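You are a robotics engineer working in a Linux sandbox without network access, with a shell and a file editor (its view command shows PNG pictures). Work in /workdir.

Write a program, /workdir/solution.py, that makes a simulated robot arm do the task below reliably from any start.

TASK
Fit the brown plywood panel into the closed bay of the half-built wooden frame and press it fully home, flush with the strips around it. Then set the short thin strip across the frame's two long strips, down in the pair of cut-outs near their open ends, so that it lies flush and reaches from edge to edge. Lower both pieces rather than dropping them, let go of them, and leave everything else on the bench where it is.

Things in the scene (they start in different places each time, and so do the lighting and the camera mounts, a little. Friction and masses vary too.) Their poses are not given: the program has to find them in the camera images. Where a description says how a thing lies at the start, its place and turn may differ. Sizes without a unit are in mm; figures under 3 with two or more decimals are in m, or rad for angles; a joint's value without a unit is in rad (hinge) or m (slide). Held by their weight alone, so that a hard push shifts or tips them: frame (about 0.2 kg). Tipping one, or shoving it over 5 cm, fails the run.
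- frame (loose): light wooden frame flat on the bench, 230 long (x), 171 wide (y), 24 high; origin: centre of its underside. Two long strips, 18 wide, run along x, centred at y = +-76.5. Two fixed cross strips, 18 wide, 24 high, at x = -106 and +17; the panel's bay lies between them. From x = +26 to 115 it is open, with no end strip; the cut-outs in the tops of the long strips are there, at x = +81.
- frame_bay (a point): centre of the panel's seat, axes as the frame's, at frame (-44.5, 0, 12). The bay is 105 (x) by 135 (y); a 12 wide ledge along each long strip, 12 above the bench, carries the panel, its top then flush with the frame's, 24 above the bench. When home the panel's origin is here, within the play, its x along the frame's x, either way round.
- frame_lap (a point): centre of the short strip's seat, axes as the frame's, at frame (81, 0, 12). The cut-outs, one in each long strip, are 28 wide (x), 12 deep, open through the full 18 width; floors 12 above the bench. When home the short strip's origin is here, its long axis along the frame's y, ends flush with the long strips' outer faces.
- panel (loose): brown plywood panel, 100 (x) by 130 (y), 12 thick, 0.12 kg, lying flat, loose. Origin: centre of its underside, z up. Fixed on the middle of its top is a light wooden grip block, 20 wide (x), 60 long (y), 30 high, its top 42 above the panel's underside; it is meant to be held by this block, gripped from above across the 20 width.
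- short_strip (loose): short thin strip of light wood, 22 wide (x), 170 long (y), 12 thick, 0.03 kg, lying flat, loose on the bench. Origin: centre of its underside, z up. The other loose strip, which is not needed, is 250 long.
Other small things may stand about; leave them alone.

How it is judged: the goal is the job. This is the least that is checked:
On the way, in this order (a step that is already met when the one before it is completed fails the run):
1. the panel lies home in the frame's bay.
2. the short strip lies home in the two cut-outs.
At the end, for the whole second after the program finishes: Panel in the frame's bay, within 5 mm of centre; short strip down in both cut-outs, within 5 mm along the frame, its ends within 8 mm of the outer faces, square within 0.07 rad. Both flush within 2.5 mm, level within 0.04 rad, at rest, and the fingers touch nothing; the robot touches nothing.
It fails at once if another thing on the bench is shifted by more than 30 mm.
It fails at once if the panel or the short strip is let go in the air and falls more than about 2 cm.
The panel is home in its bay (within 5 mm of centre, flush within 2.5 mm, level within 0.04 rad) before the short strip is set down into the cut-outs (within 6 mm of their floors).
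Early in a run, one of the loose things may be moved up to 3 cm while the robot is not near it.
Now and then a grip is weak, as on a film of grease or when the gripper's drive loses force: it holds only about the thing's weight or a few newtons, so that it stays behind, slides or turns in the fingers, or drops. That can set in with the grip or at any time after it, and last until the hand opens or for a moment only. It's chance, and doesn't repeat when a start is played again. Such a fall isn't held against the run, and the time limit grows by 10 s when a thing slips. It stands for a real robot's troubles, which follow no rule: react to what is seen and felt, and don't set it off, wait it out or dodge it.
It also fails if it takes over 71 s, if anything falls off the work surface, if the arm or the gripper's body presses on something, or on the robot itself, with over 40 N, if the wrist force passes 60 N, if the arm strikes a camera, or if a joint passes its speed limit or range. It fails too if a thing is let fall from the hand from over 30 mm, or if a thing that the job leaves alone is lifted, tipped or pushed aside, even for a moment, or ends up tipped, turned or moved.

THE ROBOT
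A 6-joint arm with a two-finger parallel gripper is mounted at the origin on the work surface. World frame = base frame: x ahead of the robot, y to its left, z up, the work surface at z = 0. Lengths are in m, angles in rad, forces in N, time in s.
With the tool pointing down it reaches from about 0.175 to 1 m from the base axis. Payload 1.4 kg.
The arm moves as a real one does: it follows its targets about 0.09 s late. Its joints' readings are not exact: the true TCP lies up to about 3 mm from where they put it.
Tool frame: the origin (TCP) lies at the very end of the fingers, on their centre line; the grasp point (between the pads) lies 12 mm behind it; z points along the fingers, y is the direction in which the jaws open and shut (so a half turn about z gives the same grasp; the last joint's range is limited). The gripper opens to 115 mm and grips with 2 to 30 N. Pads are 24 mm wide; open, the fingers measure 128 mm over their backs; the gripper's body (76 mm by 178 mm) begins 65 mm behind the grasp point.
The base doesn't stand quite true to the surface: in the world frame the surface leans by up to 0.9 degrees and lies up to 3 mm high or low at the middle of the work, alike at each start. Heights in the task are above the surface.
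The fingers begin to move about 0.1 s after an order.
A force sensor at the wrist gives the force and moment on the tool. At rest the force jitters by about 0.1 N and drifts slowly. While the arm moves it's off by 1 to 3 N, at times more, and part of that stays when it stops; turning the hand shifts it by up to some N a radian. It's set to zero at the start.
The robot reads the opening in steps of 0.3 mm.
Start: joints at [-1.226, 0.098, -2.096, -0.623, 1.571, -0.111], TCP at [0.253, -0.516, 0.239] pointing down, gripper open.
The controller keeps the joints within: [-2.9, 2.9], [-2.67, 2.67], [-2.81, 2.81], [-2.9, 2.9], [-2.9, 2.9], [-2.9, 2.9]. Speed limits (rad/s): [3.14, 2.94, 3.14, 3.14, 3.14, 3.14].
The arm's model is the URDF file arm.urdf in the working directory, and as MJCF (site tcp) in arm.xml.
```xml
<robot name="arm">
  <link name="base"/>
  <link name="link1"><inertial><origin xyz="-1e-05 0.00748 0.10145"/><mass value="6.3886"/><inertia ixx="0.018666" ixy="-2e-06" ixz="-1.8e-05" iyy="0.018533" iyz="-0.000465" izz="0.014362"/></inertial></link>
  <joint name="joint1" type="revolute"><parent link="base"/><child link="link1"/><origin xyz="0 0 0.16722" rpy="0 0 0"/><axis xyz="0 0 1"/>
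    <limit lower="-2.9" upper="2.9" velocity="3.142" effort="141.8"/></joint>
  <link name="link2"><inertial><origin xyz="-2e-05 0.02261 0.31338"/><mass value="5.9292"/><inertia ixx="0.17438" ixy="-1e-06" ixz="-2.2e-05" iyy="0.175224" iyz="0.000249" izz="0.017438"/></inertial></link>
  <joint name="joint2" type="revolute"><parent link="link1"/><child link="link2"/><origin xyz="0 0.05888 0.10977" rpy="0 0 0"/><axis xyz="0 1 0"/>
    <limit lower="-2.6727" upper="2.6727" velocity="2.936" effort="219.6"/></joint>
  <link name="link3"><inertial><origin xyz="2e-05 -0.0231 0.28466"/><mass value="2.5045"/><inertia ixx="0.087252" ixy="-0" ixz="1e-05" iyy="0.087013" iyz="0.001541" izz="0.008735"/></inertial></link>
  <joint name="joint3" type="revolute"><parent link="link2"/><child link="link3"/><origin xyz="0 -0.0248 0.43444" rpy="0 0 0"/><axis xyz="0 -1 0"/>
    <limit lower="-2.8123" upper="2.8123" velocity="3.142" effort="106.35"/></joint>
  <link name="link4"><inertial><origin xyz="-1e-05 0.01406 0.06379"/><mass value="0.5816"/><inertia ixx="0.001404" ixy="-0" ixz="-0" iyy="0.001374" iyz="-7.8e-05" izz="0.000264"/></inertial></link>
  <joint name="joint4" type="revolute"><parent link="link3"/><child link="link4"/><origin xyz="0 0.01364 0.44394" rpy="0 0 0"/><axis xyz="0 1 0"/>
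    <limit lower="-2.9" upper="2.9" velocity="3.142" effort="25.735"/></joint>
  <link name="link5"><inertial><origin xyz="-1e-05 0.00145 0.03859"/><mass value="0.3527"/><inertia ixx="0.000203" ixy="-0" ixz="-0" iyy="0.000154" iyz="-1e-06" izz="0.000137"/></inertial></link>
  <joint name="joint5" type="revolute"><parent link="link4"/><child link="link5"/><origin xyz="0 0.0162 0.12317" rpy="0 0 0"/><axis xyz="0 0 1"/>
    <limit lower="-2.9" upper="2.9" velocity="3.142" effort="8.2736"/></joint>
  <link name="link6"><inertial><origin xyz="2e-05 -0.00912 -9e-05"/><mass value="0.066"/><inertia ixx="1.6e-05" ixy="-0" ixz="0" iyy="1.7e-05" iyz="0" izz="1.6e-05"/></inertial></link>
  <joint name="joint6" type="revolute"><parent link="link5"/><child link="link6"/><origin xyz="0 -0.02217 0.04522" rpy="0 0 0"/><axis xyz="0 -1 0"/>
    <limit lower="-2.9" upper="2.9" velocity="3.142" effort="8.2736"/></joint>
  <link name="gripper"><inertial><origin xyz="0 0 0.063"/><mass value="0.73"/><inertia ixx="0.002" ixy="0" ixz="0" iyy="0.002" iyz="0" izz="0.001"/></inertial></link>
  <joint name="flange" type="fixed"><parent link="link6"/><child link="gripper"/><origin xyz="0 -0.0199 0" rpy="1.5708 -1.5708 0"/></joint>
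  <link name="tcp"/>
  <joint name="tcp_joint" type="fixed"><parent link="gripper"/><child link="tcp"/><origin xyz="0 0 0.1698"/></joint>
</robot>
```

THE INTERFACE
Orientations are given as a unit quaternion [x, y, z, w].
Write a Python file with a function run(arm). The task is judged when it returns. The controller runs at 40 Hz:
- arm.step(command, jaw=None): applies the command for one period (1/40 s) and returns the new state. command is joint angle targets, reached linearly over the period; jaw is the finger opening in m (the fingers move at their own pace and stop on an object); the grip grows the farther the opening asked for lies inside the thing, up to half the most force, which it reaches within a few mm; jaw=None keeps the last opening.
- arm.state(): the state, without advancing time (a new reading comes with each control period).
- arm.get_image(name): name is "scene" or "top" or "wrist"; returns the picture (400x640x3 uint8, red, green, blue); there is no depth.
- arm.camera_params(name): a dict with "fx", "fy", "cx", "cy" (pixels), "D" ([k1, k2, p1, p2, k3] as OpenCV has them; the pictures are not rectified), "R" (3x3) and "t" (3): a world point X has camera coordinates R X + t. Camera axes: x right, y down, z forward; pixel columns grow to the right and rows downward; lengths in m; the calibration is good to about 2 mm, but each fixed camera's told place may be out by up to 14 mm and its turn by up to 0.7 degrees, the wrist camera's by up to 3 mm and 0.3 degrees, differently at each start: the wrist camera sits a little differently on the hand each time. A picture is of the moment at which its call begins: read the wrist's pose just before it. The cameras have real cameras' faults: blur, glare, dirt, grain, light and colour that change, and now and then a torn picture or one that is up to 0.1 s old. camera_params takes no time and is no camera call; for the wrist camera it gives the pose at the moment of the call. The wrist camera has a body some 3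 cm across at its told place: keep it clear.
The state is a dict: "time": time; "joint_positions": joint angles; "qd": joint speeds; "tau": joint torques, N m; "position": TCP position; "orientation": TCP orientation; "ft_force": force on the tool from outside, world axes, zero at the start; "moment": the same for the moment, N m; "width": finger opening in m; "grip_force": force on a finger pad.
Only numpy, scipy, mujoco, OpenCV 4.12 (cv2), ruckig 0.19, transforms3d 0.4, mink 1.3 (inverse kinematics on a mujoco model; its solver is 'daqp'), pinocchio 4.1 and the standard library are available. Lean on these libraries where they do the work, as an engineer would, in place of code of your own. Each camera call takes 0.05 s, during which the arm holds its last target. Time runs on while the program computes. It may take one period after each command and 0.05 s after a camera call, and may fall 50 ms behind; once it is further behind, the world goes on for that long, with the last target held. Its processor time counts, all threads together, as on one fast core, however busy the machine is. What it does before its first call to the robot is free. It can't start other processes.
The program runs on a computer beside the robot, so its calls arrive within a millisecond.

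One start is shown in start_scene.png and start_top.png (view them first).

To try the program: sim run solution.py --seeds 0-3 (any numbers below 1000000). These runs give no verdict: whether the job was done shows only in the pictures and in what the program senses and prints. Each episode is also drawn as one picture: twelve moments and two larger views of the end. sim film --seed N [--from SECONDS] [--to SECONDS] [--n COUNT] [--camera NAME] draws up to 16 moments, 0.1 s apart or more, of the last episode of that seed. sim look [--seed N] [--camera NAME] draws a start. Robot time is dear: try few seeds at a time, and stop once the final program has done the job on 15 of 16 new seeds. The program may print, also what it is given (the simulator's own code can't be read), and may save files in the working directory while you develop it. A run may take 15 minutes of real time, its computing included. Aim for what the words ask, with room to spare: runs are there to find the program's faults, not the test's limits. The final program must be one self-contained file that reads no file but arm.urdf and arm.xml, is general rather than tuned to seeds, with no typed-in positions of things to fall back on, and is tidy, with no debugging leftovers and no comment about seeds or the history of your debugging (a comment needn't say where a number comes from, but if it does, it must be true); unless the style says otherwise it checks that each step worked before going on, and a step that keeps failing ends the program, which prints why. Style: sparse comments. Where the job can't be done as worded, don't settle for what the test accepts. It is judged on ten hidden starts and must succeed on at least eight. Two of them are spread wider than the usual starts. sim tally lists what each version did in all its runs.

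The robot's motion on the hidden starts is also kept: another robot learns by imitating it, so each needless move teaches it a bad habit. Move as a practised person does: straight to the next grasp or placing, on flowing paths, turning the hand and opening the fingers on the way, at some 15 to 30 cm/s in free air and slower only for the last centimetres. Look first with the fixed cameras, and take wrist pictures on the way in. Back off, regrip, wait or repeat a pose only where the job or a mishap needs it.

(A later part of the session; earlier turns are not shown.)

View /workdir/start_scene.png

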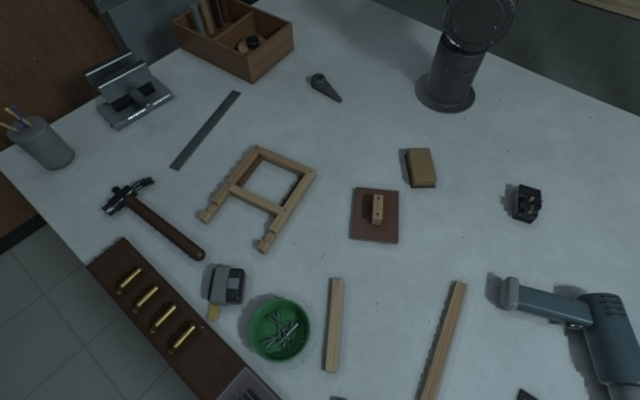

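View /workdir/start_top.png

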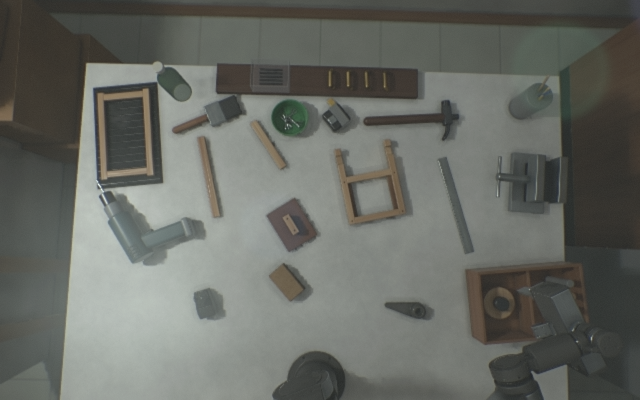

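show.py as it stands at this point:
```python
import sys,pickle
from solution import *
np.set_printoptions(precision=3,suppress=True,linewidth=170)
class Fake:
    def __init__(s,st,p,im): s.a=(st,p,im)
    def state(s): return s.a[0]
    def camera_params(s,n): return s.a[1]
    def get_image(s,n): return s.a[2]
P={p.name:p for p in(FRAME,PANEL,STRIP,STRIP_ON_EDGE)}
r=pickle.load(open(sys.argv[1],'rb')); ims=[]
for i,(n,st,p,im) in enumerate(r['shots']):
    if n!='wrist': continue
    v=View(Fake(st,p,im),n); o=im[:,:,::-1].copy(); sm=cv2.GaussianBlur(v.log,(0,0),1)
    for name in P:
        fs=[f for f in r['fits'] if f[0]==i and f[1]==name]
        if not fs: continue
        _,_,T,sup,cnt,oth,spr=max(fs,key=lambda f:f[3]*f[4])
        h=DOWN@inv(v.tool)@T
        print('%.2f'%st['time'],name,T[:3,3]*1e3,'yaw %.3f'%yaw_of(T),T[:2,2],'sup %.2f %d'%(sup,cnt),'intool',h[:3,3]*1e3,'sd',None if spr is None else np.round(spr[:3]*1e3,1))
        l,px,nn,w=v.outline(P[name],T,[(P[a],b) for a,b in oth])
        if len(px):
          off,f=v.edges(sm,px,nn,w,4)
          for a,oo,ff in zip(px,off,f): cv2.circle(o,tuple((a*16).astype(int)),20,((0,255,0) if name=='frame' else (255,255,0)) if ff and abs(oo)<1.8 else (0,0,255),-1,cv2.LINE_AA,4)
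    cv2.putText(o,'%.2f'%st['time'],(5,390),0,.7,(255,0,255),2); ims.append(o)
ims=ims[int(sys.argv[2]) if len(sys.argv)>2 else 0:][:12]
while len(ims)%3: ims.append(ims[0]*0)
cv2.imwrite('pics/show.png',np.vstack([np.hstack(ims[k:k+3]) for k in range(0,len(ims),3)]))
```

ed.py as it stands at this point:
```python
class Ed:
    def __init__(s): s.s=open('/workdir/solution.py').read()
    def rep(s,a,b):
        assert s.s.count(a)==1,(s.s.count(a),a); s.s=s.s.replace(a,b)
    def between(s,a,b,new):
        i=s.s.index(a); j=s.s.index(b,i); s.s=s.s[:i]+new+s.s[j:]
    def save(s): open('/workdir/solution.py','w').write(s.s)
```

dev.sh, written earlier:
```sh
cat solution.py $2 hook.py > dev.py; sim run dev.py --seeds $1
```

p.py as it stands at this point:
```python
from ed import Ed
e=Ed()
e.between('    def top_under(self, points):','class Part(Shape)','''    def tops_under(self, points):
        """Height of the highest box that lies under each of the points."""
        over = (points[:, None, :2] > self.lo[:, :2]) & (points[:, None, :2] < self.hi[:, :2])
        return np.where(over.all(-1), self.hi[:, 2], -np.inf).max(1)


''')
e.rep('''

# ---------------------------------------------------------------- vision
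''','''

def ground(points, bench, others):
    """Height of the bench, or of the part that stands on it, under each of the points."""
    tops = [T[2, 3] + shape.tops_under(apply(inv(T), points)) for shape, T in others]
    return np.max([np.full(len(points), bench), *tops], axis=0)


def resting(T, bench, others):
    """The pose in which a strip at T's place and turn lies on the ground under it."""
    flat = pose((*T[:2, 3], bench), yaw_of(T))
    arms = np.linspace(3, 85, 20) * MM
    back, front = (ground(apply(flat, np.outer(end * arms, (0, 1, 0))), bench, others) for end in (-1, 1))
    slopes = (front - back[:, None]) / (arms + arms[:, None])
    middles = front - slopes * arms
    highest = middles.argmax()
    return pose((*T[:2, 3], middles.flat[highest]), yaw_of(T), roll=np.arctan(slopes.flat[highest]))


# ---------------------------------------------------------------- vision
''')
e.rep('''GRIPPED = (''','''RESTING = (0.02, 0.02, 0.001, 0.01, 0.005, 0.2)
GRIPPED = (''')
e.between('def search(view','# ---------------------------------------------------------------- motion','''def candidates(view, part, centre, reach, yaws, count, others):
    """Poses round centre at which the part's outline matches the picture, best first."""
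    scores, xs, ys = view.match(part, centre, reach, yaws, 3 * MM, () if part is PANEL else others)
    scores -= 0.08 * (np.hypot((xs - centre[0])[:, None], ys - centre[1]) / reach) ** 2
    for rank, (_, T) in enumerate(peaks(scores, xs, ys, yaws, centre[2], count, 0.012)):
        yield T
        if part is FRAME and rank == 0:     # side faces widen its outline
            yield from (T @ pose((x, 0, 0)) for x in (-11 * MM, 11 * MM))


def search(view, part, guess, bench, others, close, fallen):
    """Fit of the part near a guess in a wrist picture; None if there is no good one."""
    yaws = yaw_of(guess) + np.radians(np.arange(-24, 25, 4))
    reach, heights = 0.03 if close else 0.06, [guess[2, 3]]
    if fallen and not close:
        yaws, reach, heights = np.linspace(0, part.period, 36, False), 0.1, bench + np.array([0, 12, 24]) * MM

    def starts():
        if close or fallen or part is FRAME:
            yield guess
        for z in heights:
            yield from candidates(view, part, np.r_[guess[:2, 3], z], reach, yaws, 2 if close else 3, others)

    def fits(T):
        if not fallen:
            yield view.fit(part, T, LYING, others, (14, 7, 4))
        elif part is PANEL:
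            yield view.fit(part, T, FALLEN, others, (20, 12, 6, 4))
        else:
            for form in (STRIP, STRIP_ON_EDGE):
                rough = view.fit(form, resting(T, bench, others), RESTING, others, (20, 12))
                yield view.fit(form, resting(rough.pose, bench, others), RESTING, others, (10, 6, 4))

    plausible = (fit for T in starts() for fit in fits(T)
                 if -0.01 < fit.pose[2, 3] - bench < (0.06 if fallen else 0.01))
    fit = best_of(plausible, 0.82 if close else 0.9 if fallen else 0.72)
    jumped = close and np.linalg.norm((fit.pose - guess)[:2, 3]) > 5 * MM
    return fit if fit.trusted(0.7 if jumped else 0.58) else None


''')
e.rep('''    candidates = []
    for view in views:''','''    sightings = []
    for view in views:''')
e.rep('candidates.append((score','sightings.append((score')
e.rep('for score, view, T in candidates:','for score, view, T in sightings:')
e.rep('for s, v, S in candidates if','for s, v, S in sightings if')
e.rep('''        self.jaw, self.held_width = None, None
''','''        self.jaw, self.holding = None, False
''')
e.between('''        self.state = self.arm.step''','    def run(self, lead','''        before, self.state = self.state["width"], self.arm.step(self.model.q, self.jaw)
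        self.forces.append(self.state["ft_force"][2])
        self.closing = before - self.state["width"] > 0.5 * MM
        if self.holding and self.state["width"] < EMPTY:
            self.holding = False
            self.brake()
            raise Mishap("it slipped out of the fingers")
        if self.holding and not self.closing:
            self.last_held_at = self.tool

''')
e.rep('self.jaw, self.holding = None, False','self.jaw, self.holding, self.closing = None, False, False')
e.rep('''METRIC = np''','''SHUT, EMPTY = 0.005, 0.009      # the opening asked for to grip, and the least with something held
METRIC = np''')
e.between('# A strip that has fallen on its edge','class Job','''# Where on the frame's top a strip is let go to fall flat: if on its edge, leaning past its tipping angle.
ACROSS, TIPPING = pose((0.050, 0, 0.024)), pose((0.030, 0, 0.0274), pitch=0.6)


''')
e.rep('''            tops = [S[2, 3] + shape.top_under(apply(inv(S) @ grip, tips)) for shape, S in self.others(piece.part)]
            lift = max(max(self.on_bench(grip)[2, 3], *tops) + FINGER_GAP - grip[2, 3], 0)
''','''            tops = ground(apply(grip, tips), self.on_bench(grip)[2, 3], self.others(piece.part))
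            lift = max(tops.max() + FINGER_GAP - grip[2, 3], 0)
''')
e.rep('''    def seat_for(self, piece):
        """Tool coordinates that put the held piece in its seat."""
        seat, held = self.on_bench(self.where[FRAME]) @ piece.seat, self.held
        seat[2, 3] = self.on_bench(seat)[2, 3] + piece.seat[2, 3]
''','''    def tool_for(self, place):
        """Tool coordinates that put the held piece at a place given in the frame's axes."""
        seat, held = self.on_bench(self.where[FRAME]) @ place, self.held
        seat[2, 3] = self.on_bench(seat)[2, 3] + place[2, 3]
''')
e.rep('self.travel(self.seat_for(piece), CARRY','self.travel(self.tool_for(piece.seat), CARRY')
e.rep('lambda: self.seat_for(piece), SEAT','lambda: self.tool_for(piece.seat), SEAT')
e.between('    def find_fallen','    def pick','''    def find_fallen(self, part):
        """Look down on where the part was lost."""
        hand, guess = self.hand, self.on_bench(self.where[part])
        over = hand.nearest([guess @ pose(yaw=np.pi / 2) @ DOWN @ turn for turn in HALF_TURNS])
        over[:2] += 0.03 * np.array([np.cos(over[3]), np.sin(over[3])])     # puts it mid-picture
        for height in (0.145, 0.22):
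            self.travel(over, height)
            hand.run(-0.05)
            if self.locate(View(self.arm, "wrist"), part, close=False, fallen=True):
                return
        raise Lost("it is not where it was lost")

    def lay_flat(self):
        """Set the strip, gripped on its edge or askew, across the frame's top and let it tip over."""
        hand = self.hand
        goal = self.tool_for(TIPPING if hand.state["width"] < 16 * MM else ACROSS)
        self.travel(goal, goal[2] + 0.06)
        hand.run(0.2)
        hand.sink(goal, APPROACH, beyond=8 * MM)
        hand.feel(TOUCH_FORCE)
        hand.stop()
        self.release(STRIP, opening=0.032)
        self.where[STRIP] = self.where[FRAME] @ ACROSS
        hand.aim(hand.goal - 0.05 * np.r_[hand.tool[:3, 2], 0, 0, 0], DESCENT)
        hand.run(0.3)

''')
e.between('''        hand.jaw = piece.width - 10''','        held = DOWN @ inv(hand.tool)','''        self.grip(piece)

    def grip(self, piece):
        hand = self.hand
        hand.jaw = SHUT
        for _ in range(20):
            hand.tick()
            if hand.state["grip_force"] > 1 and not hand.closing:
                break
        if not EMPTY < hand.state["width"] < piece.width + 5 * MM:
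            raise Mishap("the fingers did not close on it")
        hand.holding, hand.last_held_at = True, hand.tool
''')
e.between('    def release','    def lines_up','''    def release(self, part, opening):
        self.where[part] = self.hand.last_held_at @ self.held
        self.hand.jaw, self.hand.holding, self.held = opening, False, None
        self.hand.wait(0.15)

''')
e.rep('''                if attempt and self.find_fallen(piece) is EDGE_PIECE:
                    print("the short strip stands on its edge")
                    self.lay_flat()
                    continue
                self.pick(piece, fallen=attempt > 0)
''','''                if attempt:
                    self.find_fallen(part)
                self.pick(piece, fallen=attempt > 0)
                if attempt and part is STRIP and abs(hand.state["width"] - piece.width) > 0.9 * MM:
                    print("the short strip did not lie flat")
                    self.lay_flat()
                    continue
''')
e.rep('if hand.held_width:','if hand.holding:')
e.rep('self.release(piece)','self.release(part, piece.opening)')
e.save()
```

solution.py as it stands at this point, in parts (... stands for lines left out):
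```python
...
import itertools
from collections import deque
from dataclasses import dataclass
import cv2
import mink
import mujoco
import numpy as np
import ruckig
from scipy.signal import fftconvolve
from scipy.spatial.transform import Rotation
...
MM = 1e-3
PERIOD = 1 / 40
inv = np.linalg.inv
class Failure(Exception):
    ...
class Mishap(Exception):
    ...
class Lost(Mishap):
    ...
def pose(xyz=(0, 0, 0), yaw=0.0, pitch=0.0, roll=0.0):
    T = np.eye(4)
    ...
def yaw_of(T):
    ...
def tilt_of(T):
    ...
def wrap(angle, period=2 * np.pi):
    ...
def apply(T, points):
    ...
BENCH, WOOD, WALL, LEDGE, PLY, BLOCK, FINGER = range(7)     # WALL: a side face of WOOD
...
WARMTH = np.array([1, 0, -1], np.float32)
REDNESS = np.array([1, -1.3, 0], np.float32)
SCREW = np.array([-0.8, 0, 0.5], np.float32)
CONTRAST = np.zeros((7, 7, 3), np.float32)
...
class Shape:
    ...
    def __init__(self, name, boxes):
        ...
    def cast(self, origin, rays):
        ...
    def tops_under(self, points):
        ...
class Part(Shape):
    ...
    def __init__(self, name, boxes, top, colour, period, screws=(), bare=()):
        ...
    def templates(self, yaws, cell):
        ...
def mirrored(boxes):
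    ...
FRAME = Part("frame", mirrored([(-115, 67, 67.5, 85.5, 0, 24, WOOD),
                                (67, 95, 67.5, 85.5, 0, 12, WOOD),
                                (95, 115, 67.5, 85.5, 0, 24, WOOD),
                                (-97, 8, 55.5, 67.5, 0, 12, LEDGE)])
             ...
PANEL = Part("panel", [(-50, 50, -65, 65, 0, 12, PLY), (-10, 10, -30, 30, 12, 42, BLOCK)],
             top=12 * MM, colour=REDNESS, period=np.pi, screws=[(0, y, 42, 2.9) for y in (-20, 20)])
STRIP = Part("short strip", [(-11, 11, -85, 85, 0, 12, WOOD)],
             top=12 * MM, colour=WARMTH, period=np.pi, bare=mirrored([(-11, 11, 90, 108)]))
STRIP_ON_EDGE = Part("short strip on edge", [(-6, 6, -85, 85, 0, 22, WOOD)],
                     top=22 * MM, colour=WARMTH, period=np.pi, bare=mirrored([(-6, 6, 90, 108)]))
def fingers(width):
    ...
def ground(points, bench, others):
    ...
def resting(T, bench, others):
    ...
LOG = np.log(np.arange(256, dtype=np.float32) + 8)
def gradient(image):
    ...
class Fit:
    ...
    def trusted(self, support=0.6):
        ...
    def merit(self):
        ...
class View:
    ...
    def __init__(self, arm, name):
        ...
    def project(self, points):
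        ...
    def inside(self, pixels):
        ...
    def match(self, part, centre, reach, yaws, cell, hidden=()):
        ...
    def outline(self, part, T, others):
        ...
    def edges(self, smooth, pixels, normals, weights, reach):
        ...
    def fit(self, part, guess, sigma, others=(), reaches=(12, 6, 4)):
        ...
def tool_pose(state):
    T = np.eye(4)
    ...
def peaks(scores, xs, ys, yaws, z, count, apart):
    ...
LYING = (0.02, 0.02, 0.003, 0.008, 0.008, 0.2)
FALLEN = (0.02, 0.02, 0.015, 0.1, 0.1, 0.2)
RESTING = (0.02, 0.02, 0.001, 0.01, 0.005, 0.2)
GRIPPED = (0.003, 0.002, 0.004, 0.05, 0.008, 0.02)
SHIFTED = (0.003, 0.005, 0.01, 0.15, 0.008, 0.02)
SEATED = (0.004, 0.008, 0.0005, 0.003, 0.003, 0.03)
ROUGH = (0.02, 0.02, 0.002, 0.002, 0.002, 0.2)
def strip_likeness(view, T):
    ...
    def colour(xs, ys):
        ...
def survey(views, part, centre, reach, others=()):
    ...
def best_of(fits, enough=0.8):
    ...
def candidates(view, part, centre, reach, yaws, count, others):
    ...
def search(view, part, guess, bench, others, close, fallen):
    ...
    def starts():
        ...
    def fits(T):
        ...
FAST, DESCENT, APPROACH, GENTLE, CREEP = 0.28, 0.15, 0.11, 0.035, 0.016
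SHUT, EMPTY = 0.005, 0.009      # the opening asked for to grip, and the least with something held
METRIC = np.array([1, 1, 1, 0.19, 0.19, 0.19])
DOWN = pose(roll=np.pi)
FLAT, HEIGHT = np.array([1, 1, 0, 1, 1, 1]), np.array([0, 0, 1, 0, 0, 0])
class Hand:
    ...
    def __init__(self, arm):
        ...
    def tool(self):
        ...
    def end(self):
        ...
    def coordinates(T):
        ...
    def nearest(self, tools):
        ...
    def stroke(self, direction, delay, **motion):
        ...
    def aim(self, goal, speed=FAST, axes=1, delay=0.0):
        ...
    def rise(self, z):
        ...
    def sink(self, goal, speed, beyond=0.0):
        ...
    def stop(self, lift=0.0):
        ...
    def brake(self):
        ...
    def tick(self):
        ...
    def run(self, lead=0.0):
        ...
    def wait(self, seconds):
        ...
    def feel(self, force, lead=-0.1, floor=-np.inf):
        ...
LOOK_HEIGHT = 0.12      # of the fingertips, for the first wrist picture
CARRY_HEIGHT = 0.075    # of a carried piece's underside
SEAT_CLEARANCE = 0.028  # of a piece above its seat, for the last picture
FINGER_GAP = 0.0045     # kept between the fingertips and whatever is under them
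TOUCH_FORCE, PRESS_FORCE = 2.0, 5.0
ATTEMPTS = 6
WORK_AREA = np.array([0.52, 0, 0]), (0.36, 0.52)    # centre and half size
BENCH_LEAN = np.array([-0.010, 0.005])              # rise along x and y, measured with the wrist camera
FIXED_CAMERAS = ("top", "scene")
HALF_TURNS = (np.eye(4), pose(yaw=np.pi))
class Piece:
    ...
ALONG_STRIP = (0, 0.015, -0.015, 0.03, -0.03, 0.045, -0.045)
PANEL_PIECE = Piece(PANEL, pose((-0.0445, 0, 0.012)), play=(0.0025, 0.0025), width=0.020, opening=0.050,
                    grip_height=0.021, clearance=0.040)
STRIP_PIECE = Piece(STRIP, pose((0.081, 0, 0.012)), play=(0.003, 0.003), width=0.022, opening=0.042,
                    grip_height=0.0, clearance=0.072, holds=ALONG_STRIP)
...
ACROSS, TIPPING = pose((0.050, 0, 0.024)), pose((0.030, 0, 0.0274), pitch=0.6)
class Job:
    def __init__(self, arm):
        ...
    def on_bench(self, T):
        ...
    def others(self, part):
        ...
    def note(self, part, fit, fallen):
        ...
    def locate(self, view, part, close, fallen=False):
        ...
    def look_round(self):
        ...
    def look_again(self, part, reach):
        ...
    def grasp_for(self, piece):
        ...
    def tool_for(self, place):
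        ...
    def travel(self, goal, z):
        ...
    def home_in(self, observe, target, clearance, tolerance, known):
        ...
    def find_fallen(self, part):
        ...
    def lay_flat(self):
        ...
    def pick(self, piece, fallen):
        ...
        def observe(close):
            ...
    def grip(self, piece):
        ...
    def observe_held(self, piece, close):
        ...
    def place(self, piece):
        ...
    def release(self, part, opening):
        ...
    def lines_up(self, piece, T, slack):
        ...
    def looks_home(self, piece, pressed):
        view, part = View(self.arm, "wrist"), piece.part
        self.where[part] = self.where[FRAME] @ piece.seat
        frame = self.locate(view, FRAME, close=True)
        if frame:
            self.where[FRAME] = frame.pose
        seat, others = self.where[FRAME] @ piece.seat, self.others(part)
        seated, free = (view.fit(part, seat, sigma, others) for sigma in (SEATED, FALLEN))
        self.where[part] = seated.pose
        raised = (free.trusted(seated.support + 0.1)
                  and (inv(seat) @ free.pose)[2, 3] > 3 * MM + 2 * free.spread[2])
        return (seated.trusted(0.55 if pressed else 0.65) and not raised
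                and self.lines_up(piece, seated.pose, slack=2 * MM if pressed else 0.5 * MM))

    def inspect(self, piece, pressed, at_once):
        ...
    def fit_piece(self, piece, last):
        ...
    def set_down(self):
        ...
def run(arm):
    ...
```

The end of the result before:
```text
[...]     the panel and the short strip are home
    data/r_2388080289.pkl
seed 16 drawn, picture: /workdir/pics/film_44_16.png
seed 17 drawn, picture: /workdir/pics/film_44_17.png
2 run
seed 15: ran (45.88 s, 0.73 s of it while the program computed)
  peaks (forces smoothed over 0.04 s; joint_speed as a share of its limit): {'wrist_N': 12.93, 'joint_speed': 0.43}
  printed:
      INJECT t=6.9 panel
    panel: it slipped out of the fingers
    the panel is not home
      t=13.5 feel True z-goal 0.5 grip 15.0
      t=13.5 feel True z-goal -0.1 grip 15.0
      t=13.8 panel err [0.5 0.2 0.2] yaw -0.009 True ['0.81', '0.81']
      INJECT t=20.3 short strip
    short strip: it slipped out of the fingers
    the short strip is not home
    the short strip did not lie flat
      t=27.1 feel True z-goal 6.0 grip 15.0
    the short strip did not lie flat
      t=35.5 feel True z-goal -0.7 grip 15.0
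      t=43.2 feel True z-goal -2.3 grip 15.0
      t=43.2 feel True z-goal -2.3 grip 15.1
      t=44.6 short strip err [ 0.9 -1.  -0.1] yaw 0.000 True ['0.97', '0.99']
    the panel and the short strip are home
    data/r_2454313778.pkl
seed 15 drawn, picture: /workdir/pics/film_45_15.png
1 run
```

```bash
cd /workdir && python show.py data/r_2377243529.pkl 8; python - <<'E'
import pickle
r=pickle.load(open('data/r_2377243529.pkl','rb'))
print([(round(s['time'],2),round(s['width']*1e3,1)) for q,j,s in r['steps'] if 19<s['time']<24][::3])
E
```

View /workdir/pics/show.png

```text
3.81 panel [540.552 230.136   2.452] yaw 1.523 [0.004 0.011] sup 0.86 152 intool [  -0.439   35.098 -119.193] sd [0.3 0.4 1.4]
4.61 panel [541.093 230.744   2.067] yaw 1.512 [0.006 0.001] sup 0.96 161 intool [  1.63    0.963 -58.357] sd [0.1 0.3 0.9]
7.96 frame [ 554.095 -192.883   -4.636] yaw -0.077 [ 0.003 -0.006] sup 0.92 156 intool [ -19.665  -45.051 -103.338] sd [0.3 0.2 0.8]
7.96 panel [ 511.531 -167.72    77.243] yaw 3.011 [-0.004  0.016] sup 0.98 122 intool [ -0.411   0.082 -21.232] sd [0.1 0.2 0.4]
8.56 frame [ 553.285 -190.903   -0.923] yaw -0.081 [ 0.005 -0.001] sup 1.00 150 intool [  1.047 -44.779 -61.589] sd [0.1 0.1 0.3]
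8.56 panel [ 508.607 -188.166   40.556] yaw 3.065 [0.008 0.004] sup 0.94 119 intool [  0.355   0.165 -20.313] sd [0.1 0.1 0.3]
9.61 frame [ 553.309 -190.56    -0.674] yaw -0.081 [ 0.005 -0.003] sup 0.99 133 intool [  1.007 -43.652 -33.184] sd [0.1 0.1 0.2]
9.61 panel [ 509.544 -187.639   11.691] yaw -0.081 [ 0.006 -0.003] sup 1.00 127 intool [  0.283   0.185 -20.751] sd [0.1 0.1 0.2]
11.43 short strip [426.647  34.139   4.166] yaw 2.923 [0.001 0.001] sup 1.00 100 intool [   2.984    6.452 -117.009] sd [0.2 0.4 1.6]
12.06 short strip [426.654  33.418   2.4  ] yaw 2.917 [-0.     0.001] sup 1.00 100 intool [ -0.44   -1.454 -76.867] sd [0.1 0.4 1.1]
15.56 frame [ 553.695 -192.884    0.956] yaw -0.082 [0.001 0.003] sup 0.88 109 intool [ -9.258  73.733 -80.187] sd [0.4 0.2 1. ]
15.56 short strip [ 627.823 -193.568   56.345] yaw 3.100 [0.011 0.109] sup 0.42 21 intool [ -3.502  -0.327 -25.003] sd [0.5 1.2 6.5]
16.83 frame [ 552.871 -191.999   -0.774] yaw -0.080 [ 0.006 -0.002] sup 0.92 181 intool [   3.037   83.727 -121.642] sd [0.3 0.2 0.6]
16.83 short strip [ 641.481 -193.035   13.458] yaw -0.081 [-0.023 -0.017] sup 0.91 59 intool [   9.282   -4.698 -107.594] sd [ 0.6  7.4 10.5]
16.88 frame [ 552.468 -191.796   -1.003] yaw -0.080 [ 0.007 -0.002] sup 0.92 178 intool [   3.12    83.884 -121.731] sd [0.3 0.2 0.6]
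16.88 short strip [ 640.636 -195.222   14.383] yaw -0.081 [ 0.009 -0.021] sup 0.91 61 intool [   6.95    -4.288 -106.456] sd [1.2 6.3 8.9]
18.11 short strip [ 641.418 -193.257   11.059] yaw -0.083 [-0. -0.] sup 0.95 73 intool [ -25.586   -1.001 -133.352] sd [0.2 0.4 1. ]
18.98 short strip [ 641.358 -193.998   11.038] yaw -0.084 [-0.    -0.001] sup 0.94 67 intool [ -0.383  -0.848 -72.136] sd [0.1 1.3 1. ]
21.71 frame [ 553.116 -191.992   -0.623] yaw -0.078 [ 0.002 -0.007] sup 1.00 118 intool [ -2.11   84.105 -68.211] sd [0.4 0.3 0.9]
21.71 short strip [ 637.073 -196.449   66.519] yaw -0.080 [-0.004 -0.   ] sup 1.00 27 intool [ 0.032 -0.224 -1.422] sd [0.4 2.  3. ]
22.31 frame [ 553.248 -191.526   -0.981] yaw -0.085 [0.002 0.002] sup 0.98 92 intool [  0.058  79.012 -40.389] sd [0.3 0.3 0.6]
22.31 short strip [ 632.426 -197.739   37.763] yaw -0.079 [ 0.005 -0.002] sup 0.97 30 intool [ 0.032 -0.207 -1.233] sd [0.4 2.  3. ]
24.66 frame [ 552.389 -191.753   -1.04 ] yaw -0.080 [ 0.007 -0.001] sup 0.94 180 intool [  -0.037   81.849 -121.525] sd [0.3 0.2 0.6]
24.66 short strip [ 637.846 -197.906   16.791] yaw -0.085 [-0.084 -0.029] sup 0.95 74 intool [   0.889   -3.845 -103.795] sd [0.6 0.6 4.3]
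[(19.06, 42.0), (19.13, 42.0), (19.21, 42.0), (19.28, 42.0), (19.36, 42.0), (19.43, 42.0), (19.51, 42.0), (19.58, 42.0), (19.66, 42.0), (19.73, 42.0), (19.81, 42.0), (19.88, 42.0), (19.96, 42.0), (20.03, 42.0), (20.11, 42.0), (20.18, 42.0), (20.26, 42.0), (20.33, 42.0), (20.41, 42.0), (20.48, 42.0), (20.56, 42.0), (20.63, 42.0), (20.71, 42.0), (20.78, 42.0), (20.86, 35.6), (20.93, 24.7), (21.01, 22.1), (21.08, 22.1), (21.16, 22.1), (21.23, 22.1), (21.31, 22.1), (21.38, 22.1), (21.46, 22.1), (21.53, 22.1), (21.61, 22.1), (21.68, 22.1), (21.81, 22.1), (21.88, 22.1), (21.96, 22.1), (22.03, 22.1), (22.11, 22.1), (22.18, 22.1), (22.26, 22.1), (22.38, 22.1), (22.46, 22.1), (22.53, 22.1), (22.61, 22.1), (22.68, 22.1), (22.76, 22.1), (22.83, 22.1), (22.91, 22.1), (22.98, 22.1), (23.06, 22.1), (23.13, 22.1), (23.21, 22.1), (23.28, 22.1), (23.36, 22.1), (23.43, 22.1), (23.51, 23.1), (23.58, 31.9), (23.66, 39.6), (23.73, 41.5), (23.81, 42.0), (23.88, 42.0), (23.96, 42.0)]
```

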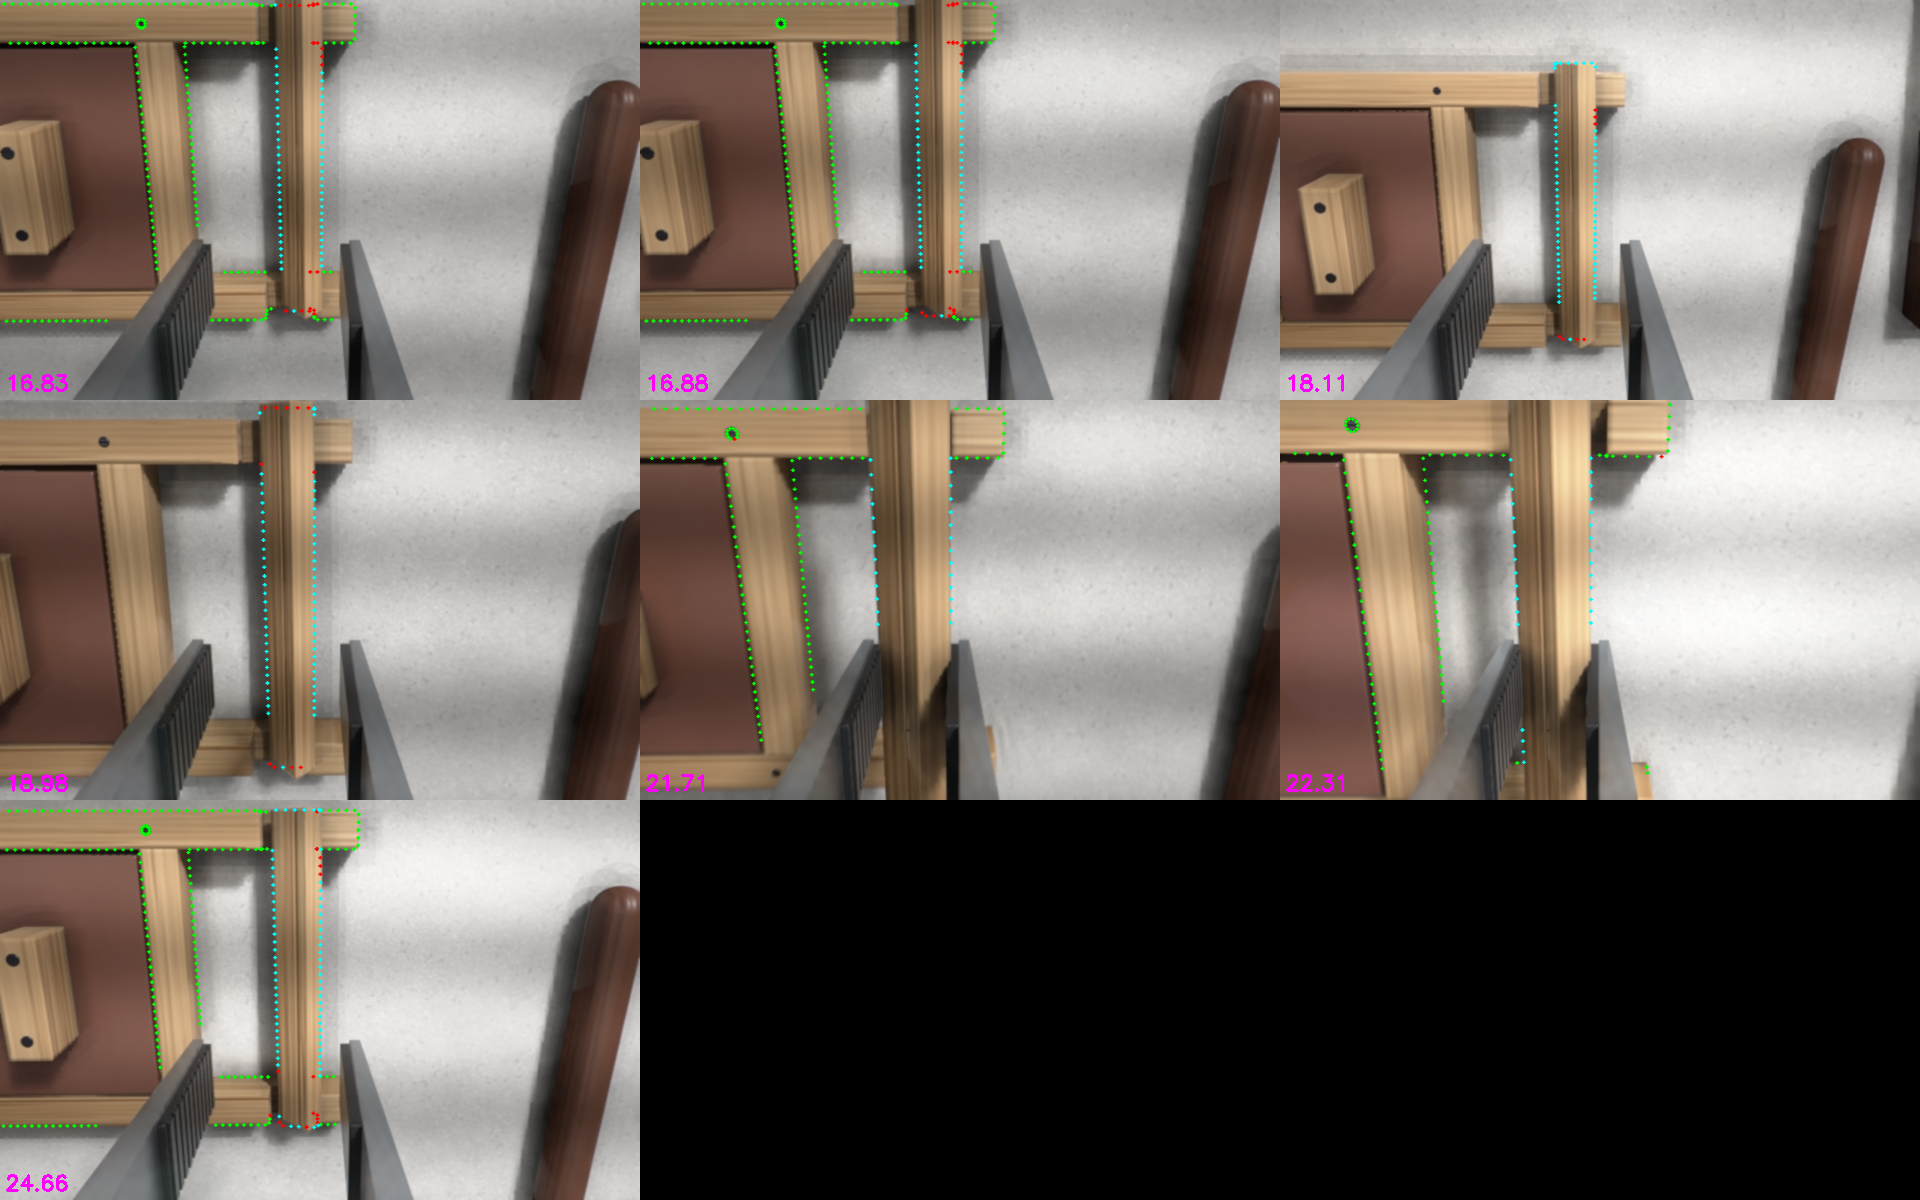

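```bash
cd /workdir && cat > p.py <<'E'
from ed import Ed
e=Ed()
e.rep('''                if attempt and part is STRIP and abs(hand.state["width"] - piece.width) > 0.9 * MM:
''','''                if attempt and part is STRIP and self.gripped_askew():
''')
e.rep('''    def lay_flat(self):''','''    def gripped_askew(self):
        """Whether the strip has the wrong width in the fingers, or leant on a wall of the cut-outs."""
        x, _, z = np.abs(inv(self.where[FRAME] @ STRIP_PIECE.seat) @ self.where[STRIP])[:3, 3]
        leant = STRIP_PIECE.play[0] + 0.5 * MM < x < 14 * MM and z < 6 * MM
        return leant or abs(self.hand.state["width"] - STRIP_PIECE.width) > 0.9 * MM

    def lay_flat(self):''')
e.rep('slack=2 * MM if pressed else 0.5 * MM','slack=1.5 * MM if pressed else 0.5 * MM')
e.save()
E
python p.py; (echo; echo "DIST=(0,0.06)"; cat inj.py) > inj1.py && bash dev.sh 16 inj1.py
```

```text
seed 16: ran (32.65 s, 0.42 s of it while the program computed)
  peaks (forces smoothed over 0.04 s; joint_speed as a share of its limit): {'wrist_N': 8.47, 'joint_speed': 0.5}
  printed:
      t=9.3 feel True z-goal 1.6 grip 15.0
      t=9.4 feel True z-goal 0.6 grip 15.0
      t=9.7 panel err [ 0.7 -0.7  0.1] yaw -0.000 True ['0.99', '1.00']
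      INJECT t=15.3 short strip
    short strip: it slipped out of the fingers
      t=16.9 short strip err [6.9 0.8 0. ] yaw 0.000 False ['0.89', '0.91']
      t=16.9 short strip err [6.8 0.8 0. ] yaw -0.000 False ['0.91', '0.95']
    the short strip is not home
    the short strip did not lie flat
      t=22.9 feel True z-goal 0.6 grip 15.0
      t=29.9 feel True z-goal -0.7 grip 15.0
      t=30.0 feel True z-goal -0.7 grip 15.0
      t=31.4 short strip err [ 1.2 -0.   0. ] yaw -0.000 True ['0.94', '0.92']
    the panel and the short strip are home
    data/r_2526506500.pkl
seed 16 drawn, picture: /workdir/pics/film_46_16.png
1 run
```

View /workdir/pics/film_46_16.png

```bash
cd /workdir && sed -n '/^# -* the job/,$p' solution.py; python -m pyflakes solution.py 2>&1 | head; awk 'length>115' solution.py
```

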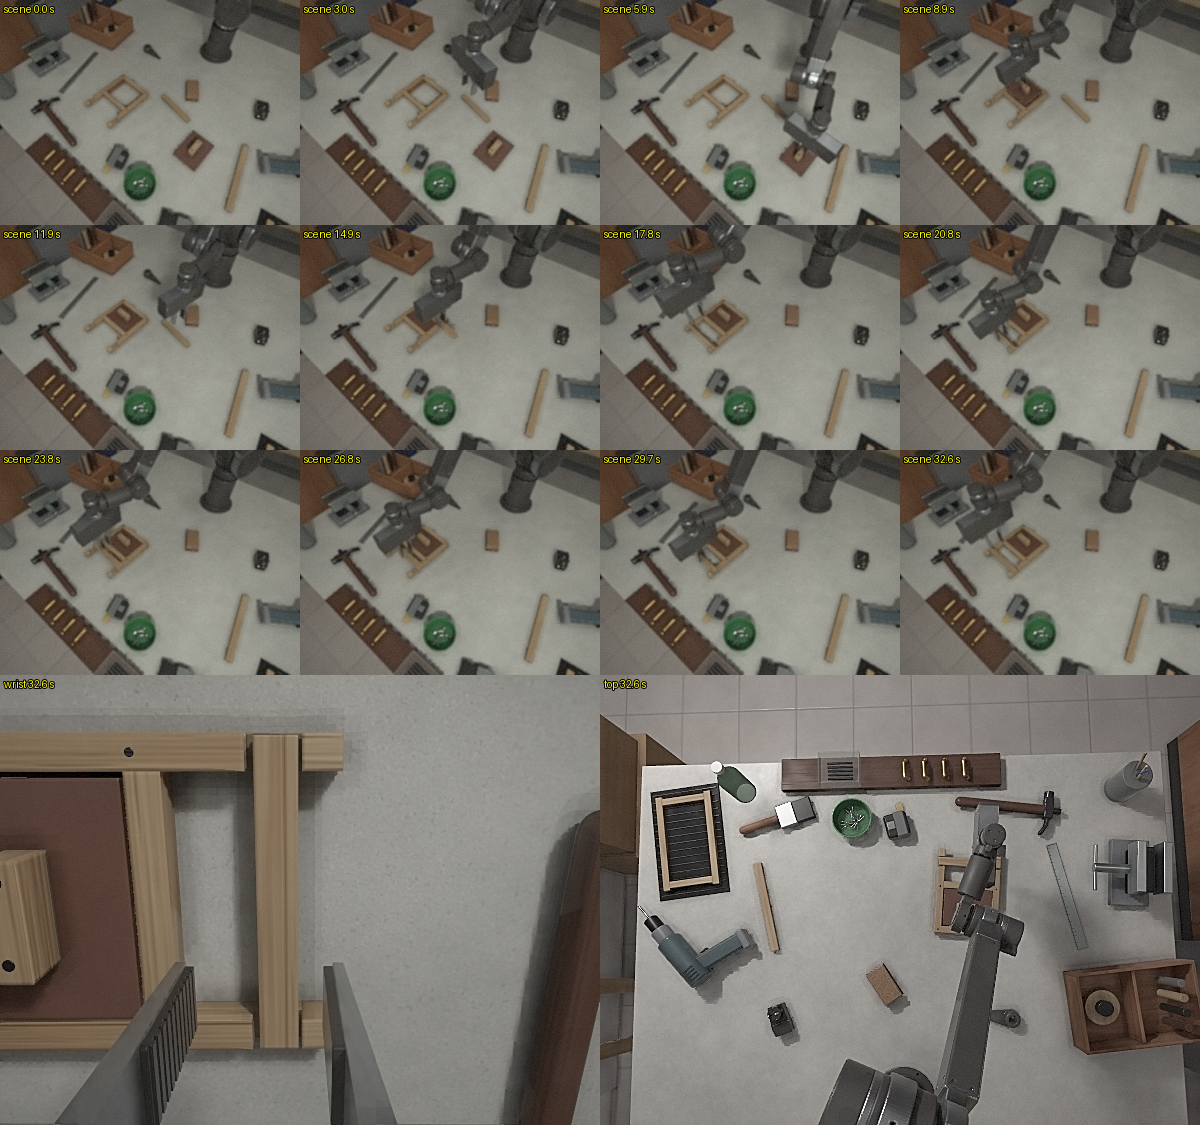

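```text
# ---------------------------------------------------------------- the job

LOOK_HEIGHT = 0.12      # of the fingertips, for the first wrist picture
CARRY_HEIGHT = 0.075    # of a carried piece's underside
SEAT_CLEARANCE = 0.028  # of a piece above its seat, for the last picture
FINGER_GAP = 0.0045     # kept between the fingertips and whatever is under them
TOUCH_FORCE, PRESS_FORCE = 2.0, 5.0
ATTEMPTS = 6
WORK_AREA = np.array([0.52, 0, 0]), (0.36, 0.52)    # centre and half size
BENCH_LEAN = np.array([-0.010, 0.005])              # rise along x and y, measured with the wrist camera
FIXED_CAMERAS = ("top", "scene")
HALF_TURNS = (np.eye(4), pose(yaw=np.pi))


@dataclass
class Piece:
    part: Part
    seat: np.ndarray      # home pose in the frame
    play: tuple           # about that pose, along the frame's x and y
    width: float          # across the grip
    opening: float
    grip_height: float    # of the fingertips above the underside
    clearance: float      # of the fingertips above the grip, for the last picture
    holds: tuple = (0,)   # places along its length where it may be gripped


ALONG_STRIP = (0, 0.015, -0.015, 0.03, -0.03, 0.045, -0.045)
PANEL_PIECE = Piece(PANEL, pose((-0.0445, 0, 0.012)), play=(0.0025, 0.0025), width=0.020, opening=0.050,
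                    grip_height=0.021, clearance=0.040)
STRIP_PIECE = Piece(STRIP, pose((0.081, 0, 0.012)), play=(0.003, 0.003), width=0.022, opening=0.042,
                    grip_height=0.0, clearance=0.072, holds=ALONG_STRIP)
# Where on the frame's top a strip is let go to fall flat: if on its edge, leaning past its tipping angle.
ACROSS, TIPPING = pose((0.050, 0, 0.024)), pose((0.030, 0, 0.0274), pitch=0.6)


class Job:
    def __init__(self, arm):
        self.arm, self.hand = arm, Hand(arm)
        self.park = self.hand.goal.copy()
        self.where = {}     # world pose of each part as last seen
        self.held = None    # pose of the held piece in the tool frame
        self.gripped = None  # that pose when the fingers closed
        self.levels = []    # bench heights, less the lean, seen from close by

    def on_bench(self, T):
        level = np.median(self.levels) if self.levels else 0.0
        return pose((*T[:2, 3], level + BENCH_LEAN @ (T[:2, 3] - WORK_AREA[0][:2])), yaw_of(T))

    def others(self, part):
        return [(other, T) for other, T in self.where.items() if other is not part]

    def note(self, part, fit, fallen):
        flat = self.on_bench(fit.pose)
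        propped = fallen and (tilt_of(fit.pose) > 0.06 or fit.pose[2, 3] > flat[2, 3] + 6 * MM)
        self.where[part] = fit.pose if propped else flat

    def locate(self, view, part, close, fallen=False):
        """Update the part's pose from a wrist picture; None if it is not seen well enough."""
        flat = self.on_bench(self.where[part])
        fit = search(view, part, self.where[part] if fallen else flat, flat[2, 3], self.others(part), close, fallen)
        if fit:
            if close and not fallen and part is not STRIP:
                self.levels.append(fit.pose[2, 3] - BENCH_LEAN @ (fit.pose[:2, 3] - WORK_AREA[0][:2]))
            self.note(part, fit, fallen)
        return fit

    def look_round(self):
        """Find the three parts with the fixed cameras."""
        for _ in range(3):
            views = [View(self.arm, name) for name in FIXED_CAMERAS]
            for part in (FRAME, PANEL, STRIP):
                if part not in self.where:
                    T = survey(views, part, *WORK_AREA, self.others(part))
                    if T is None:
                        break
                    self.where[part] = self.on_bench(T)
            else:
                return
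        raise Failure(f"the fixed cameras do not show the {part.name}")

    def look_again(self, part, reach):
        """Follow a part that may have moved, with the fixed cameras."""
        views = [View(self.arm, name) for name in FIXED_CAMERAS]
        T = survey(views, part, self.where[part][:3, 3] * (1, 1, 0), reach, self.others(part))
        if T is not None:
            self.where[part] = self.on_bench(T)

    def grasp_for(self, piece):
        """Tool coordinates for gripping the piece with the fingertips clear of what is under them."""
        T = self.where[piece.part]
        if tilt_of(T) < (0.06 if piece.part is PANEL else 0.2):
            T = pose(T[:3, 3], yaw_of(T))
        across = np.linspace(-1, 1, 9) * (piece.opening / 2 + 8 * MM)
        tips = np.array(list(itertools.product(np.linspace(-14, 14, 4) * MM, across, [0])))
        options = []
        for y in piece.holds:
            grip = T @ pose((0, y, piece.grip_height), np.pi / 2) @ DOWN
            tops = ground(apply(grip, tips), self.on_bench(grip)[2, 3], self.others(piece.part))
            lift = max(tops.max() + FINGER_GAP - grip[2, 3], 0)
            options.append((max(lift, 7 * MM), pose((0, 0, lift)) @ grip))
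        grip = min(options, key=lambda option: option[0])[1]
        return self.hand.nearest([grip @ turn for turn in HALF_TURNS])

    def tool_for(self, place):
        """Tool coordinates that put the held piece at a place given in the frame's axes."""
        seat, held = self.on_bench(self.where[FRAME]) @ place, self.held
        seat[2, 3] = self.on_bench(seat)[2, 3] + place[2, 3]
        if tilt_of(held) < 0.05:
            held = DOWN @ pose((DOWN @ held)[:3, 3], yaw_of(DOWN @ held))
        return self.hand.nearest([seat @ turn @ inv(held) for turn in HALF_TURNS])

    def travel(self, goal, z):
        """Set off to go over goal at height z, first climbing out if the hand is low."""
        hand = self.hand
        if z > hand.goal[2] + 0.02:
            hand.rise(z)
            hand.aim(goal, axes=FLAT, delay=0.35)
        else:
            hand.aim(goal * FLAT + z * HEIGHT)

    def home_in(self, observe, target, clearance, tolerance, known):
        """Come down to clearance above a target that wrist pictures keep correcting.

        Unless the target is already known from close by, the first picture is taken on arriving.
        """
        hand, high = self.hand, self.hand.goal[2]
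        last, misses = target() if known else None, 0
        if not known:
            hand.run(0.35)
            hand.aim(target()[2] + clearance, DESCENT, HEIGHT)
            hand.wait(0.125)
        for _ in range(6):
            if last is not None:
                aligned = hand.aim(last, DESCENT, FLAT)
                hand.aim(last[2] + clearance, DESCENT, HEIGHT)
                hand.wait(max(aligned + 0.05, hand.end - hand.clock - 0.1) - 0.15)
                hand.aim(hand.goal[2] - 6 * MM, GENTLE, HEIGHT)     # creep on during the picture
                hand.wait(0.15)
            if any(observe(last is not None) for _ in range(2)):
                goal = target()
                if last is not None and np.abs((goal - last) * METRIC * (FLAT + HEIGHT / 2)).max() < tolerance:
                    return goal
                last = goal
            elif misses < 2:
                hand.aim(high + 0.04 * misses, DESCENT, HEIGHT)
                hand.run(-0.1)
                last, misses = None, misses + 1
            else:
                break
        raise Lost("the wrist camera gives no steady view")

    def find_fallen(self, part):
        """Look down on where the part was lost."""
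        hand, guess = self.hand, self.on_bench(self.where[part])
        over = hand.nearest([guess @ pose(yaw=np.pi / 2) @ DOWN @ turn for turn in HALF_TURNS])
        over[:2] += 0.03 * np.array([np.cos(over[3]), np.sin(over[3])])     # puts it mid-picture
        for height in (0.145, 0.22):
            self.travel(over, height)
            hand.run(-0.05)
            if self.locate(View(self.arm, "wrist"), part, close=False, fallen=True):
                return
        raise Lost("it is not where it was lost")

    def gripped_askew(self):
        """Whether the strip has the wrong width in the fingers, or leant on a wall of the cut-outs."""
        x, _, z = np.abs(inv(self.where[FRAME] @ STRIP_PIECE.seat) @ self.where[STRIP])[:3, 3]
        leant = STRIP_PIECE.play[0] + 0.5 * MM < x < 14 * MM and z < 6 * MM
        return leant or abs(self.hand.state["width"] - STRIP_PIECE.width) > 0.9 * MM

    def lay_flat(self):
        """Set the strip, gripped on its edge or askew, across the frame's top and let it tip over."""
        hand = self.hand
        goal = self.tool_for(TIPPING if hand.state["width"] < 16 * MM else ACROSS)
        self.travel(goal, goal[2] + 0.06)
        hand.run(0.2)
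        hand.sink(goal, APPROACH, beyond=8 * MM)
        hand.feel(TOUCH_FORCE)
        hand.stop()
        self.release(STRIP, opening=0.032)
        self.where[STRIP] = self.where[FRAME] @ ACROSS
        hand.aim(hand.goal - 0.05 * np.r_[hand.tool[:3, 2], 0, 0, 0], DESCENT)
        hand.run(0.3)

    def pick(self, piece, fallen):
        hand, part = self.hand, piece.part

        def observe(close):
            fit = self.locate(View(self.arm, "wrist"), part, close, fallen)
            return fit and (not close or fallen or fit.spread[1] < 5 * MM)

        hand.jaw = piece.opening
        if not fallen:
            self.travel(self.grasp_for(piece), LOOK_HEIGHT)
        goal = self.home_in(observe, lambda: self.grasp_for(piece), piece.clearance, 6 * MM, known=fallen)
        # Fingers that close while brushing the bench jam, so a low grip ends with a slight lift.
        low = piece.grip_height < FINGER_GAP
        hand.sink(goal, APPROACH / 2 if fallen else APPROACH, beyond=low * MM)
        touched = hand.feel(PRESS_FORCE - 2 * low, lead=-0.05 if low else 0.2)
        if touched:
            hand.stop(2 * MM)
            hand.wait(0.1)
            if hand.goal[2] > goal[2] + 8 * MM:
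                raise Mishap("the fingers came down on something")
        elif low:
            hand.rise(hand.goal[2] + 1.5 * MM)
        self.grip(piece)

    def grip(self, piece):
        hand = self.hand
        hand.jaw = SHUT
        for _ in range(20):
            hand.tick()
            if hand.state["grip_force"] > 1 and not hand.closing:
                break
        if not EMPTY < hand.state["width"] < piece.width + 5 * MM:
            raise Mishap("the fingers did not close on it")
        hand.holding, hand.last_held_at = True, hand.tool
        held = DOWN @ inv(hand.tool) @ self.where[piece.part]
        self.held = self.gripped = DOWN @ pose(held[:3, 3] * (1, 0, 1), np.copysign(np.pi / 2, yaw_of(held)))

    def observe_held(self, piece, close):
        """Measure the frame and the held piece in one wrist picture."""
        view, part = View(self.arm, "wrist"), piece.part
        self.where[part] = view.tool @ self.held
        frame = self.locate(view, FRAME, close)
        others = self.others(part)
        slips = (view.fit(part, view.tool @ pose((0, 0, slide), pitch=turn) @ self.gripped, SHIFTED, others,
                          (20, 10, 6, 4)) for turn in (0, -0.2, 0.2) for slide in (0, 10 * MM))
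        fit = best_of(itertools.chain([view.fit(part, view.tool @ self.gripped, GRIPPED, others)], slips), 0.7)
        if fit.trusted():
            self.held = inv(view.tool) @ fit.pose
        return frame

    def place(self, piece):
        """Lower the held piece into its seat and press it; True if it came to a firm stop there."""
        hand = self.hand
        self.travel(self.tool_for(piece.seat), CARRY_HEIGHT + self.held[2, 3])
        for attempt in range(3):
            if attempt:
                print(f"the {piece.part.name} caught on the rim")
                hand.rise(hand.goal[2] + SEAT_CLEARANCE)
                hand.run(0.2)
            goal = self.home_in(lambda close: self.observe_held(piece, close),
                                lambda: self.tool_for(piece.seat), SEAT_CLEARANCE, 5 * MM, known=attempt > 0)
            hand.sink(goal, GENTLE, beyond=6 * MM)
            early = hand.feel(TOUCH_FORCE) and hand.tool[2, 3] > goal[2] + 6 * MM
            if not early:
                break
            hand.stop()
            self.observe_held(piece, close=True)
            if self.lines_up(piece, hand.tool @ self.held, slack=-0.5 * MM):
                hand.aim(goal[2] - 4 * MM, CREEP, HEIGHT)
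                break
        firm = hand.feel(PRESS_FORCE, floor=hand.tool[2, 3] - 2.5 * MM)
        hand.wait(0.05 * firm)
        hand.stop()
        return firm and not early

    def release(self, part, opening):
        self.where[part] = self.hand.last_held_at @ self.held
        self.hand.jaw, self.hand.holding, self.held = opening, False, None
        self.hand.wait(0.15)

    def lines_up(self, piece, T, slack):
        """Whether the piece at T is within its play of the seat, seen from above."""
        error = inv(self.where[FRAME] @ piece.seat) @ T
        swing = piece.part.hi[0, 1] * abs(wrap(yaw_of(error), np.pi))
        return (np.abs(error[:2, 3]) + (swing, 0) < np.add(piece.play, slack)).all()

    def looks_home(self, piece, pressed):
        view, part = View(self.arm, "wrist"), piece.part
        self.where[part] = self.where[FRAME] @ piece.seat
        frame = self.locate(view, FRAME, close=True)
        if frame:
            self.where[FRAME] = frame.pose
        seat, others = self.where[FRAME] @ piece.seat, self.others(part)
        seated, free = (view.fit(part, seat, sigma, others) for sigma in (SEATED, FALLEN))
        self.where[part] = seated.pose
        raised = (free.trusted(seated.support + 0.1)
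                  and (inv(seat) @ free.pose)[2, 3] > 3 * MM + 2 * free.spread[2])
        return (seated.trusted(0.55 if pressed else 0.65) and not raised
                and self.lines_up(piece, seated.pose, slack=1.5 * MM if pressed else 0.5 * MM))

    def inspect(self, piece, pressed, at_once):
        """Whether the piece lies home: from where the hand is if at_once, else from above."""
        if np.linalg.norm((self.where[piece.part] - self.where[FRAME] @ piece.seat)[:2, 3]) > 0.015:
            return False
        if at_once and self.looks_home(piece, pressed):
            return True
        self.hand.rise(LOOK_HEIGHT)
        self.hand.run()
        return any(self.looks_home(piece, pressed) for _ in range(2))

    def fit_piece(self, piece, last):
        hand, part = self.hand, piece.part
        searches = 0
        for attempt in range(ATTEMPTS):
            pressed = lost = False
            try:
                if attempt:
                    self.find_fallen(part)
                self.pick(piece, fallen=attempt > 0)
                if attempt and part is STRIP and self.gripped_askew():
                    print("the short strip did not lie flat")
                    self.lay_flat()
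                    continue
                pressed = self.place(piece)
            except Mishap as mishap:
                print(f"{part.name}: {mishap}")
                lost = isinstance(mishap, Lost)
                if hand.holding:
                    self.set_down()
            if self.held is not None:
                self.release(part, piece.opening)
            hand.jaw = piece.opening
            if self.inspect(piece, pressed, at_once=pressed and not last):
                return
            print(f"the {part.name} is not home")
            if lost:
                searches += 1
                if searches > 2:
                    raise Failure(f"the {part.name} is not seen lying where it can be gripped")
                self.travel(self.park, self.park[2])
                hand.run()
                self.look_again(FRAME, 0.06)
                self.look_again(part, 0.15)
        raise Failure(f"the {part.name} is not home after {ATTEMPTS} tries")

    def set_down(self):
        """Lower whatever is in the hand until it rests on something."""
        hand = self.hand
        hand.run()
        hand.sink(hand.goal * FLAT + self.held[2, 3] * HEIGHT, GENTLE)
        try:
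            hand.feel(TOUCH_FORCE)
            hand.stop()
        except Mishap:
            pass


def run(arm):
    job = Job(arm)
    try:
        job.look_round()
        job.fit_piece(PANEL_PIECE, last=False)
        job.look_again(STRIP, 0.06)
        job.fit_piece(STRIP_PIECE, last=True)
        print("the panel and the short strip are home")
    except Failure as failure:
        print(f"stopped: {failure}")
        fit = search(view, part, self.where[part] if fallen else flat, flat[2, 3], self.others(part), close, fallen)
```

```bash
cd /workdir && cat > p.py <<'E'
from ed import Ed
e=Ed()
e.rep('''        fit = search(view, part, self.where[part] if fallen else flat, flat[2, 3], self.others(part), close, fallen)
''','''        guess = self.where[part] if fallen else flat
        fit = search(view, part, guess, flat[2, 3], self.others(part), close, fallen)
''')
e.between('        self.where = {}','    def on_bench','''        self.where = {}         # world pose of each part as last seen
        self.held = None        # pose of the held piece in the tool frame
        self.gripped = None     # that pose when the fingers closed
        self.levels = []        # bench heights, less the lean, seen from close by

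''')
e.save()
E
python p.py; sim run solution.py --seeds 101-104
```

```text
seed 101: ran (20.32 s, 0.35 s of it while the program computed)
  peaks (forces smoothed over 0.04 s; joint_speed as a share of its limit): {'wrist_N': 8.98, 'joint_speed': 0.19}
  printed:
    the panel and the short strip are home
seed 102: ran (21.78 s, 0.68 s of it while the program computed)
  peaks (forces smoothed over 0.04 s; joint_speed as a share of its limit): {'wrist_N': 10.32, 'joint_speed': 0.2}
  printed:
    the panel and the short strip are home
seed 103: ran (22.42 s, 0.53 s of it while the program computed)
  peaks (forces smoothed over 0.04 s; joint_speed as a share of its limit): {'wrist_N': 10.0, 'joint_speed': 0.27}
  printed:
    the panel and the short strip are home
seed 104: ran (20.61 s, 0.38 s of it while the program computed)
  peaks (forces smoothed over 0.04 s; joint_speed as a share of its limit): {'wrist_N': 8.36, 'joint_speed': 0.56}
  printed:
    the panel and the short strip are home
seed 101 drawn, picture: /workdir/pics/film_50_101.png
seed 102 drawn, picture: /workdir/pics/film_50_102.png
seed 103 drawn, picture: /workdir/pics/film_50_103.png
seed 104 drawn, picture: /workdir/pics/film_50_104.png
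4 run
```

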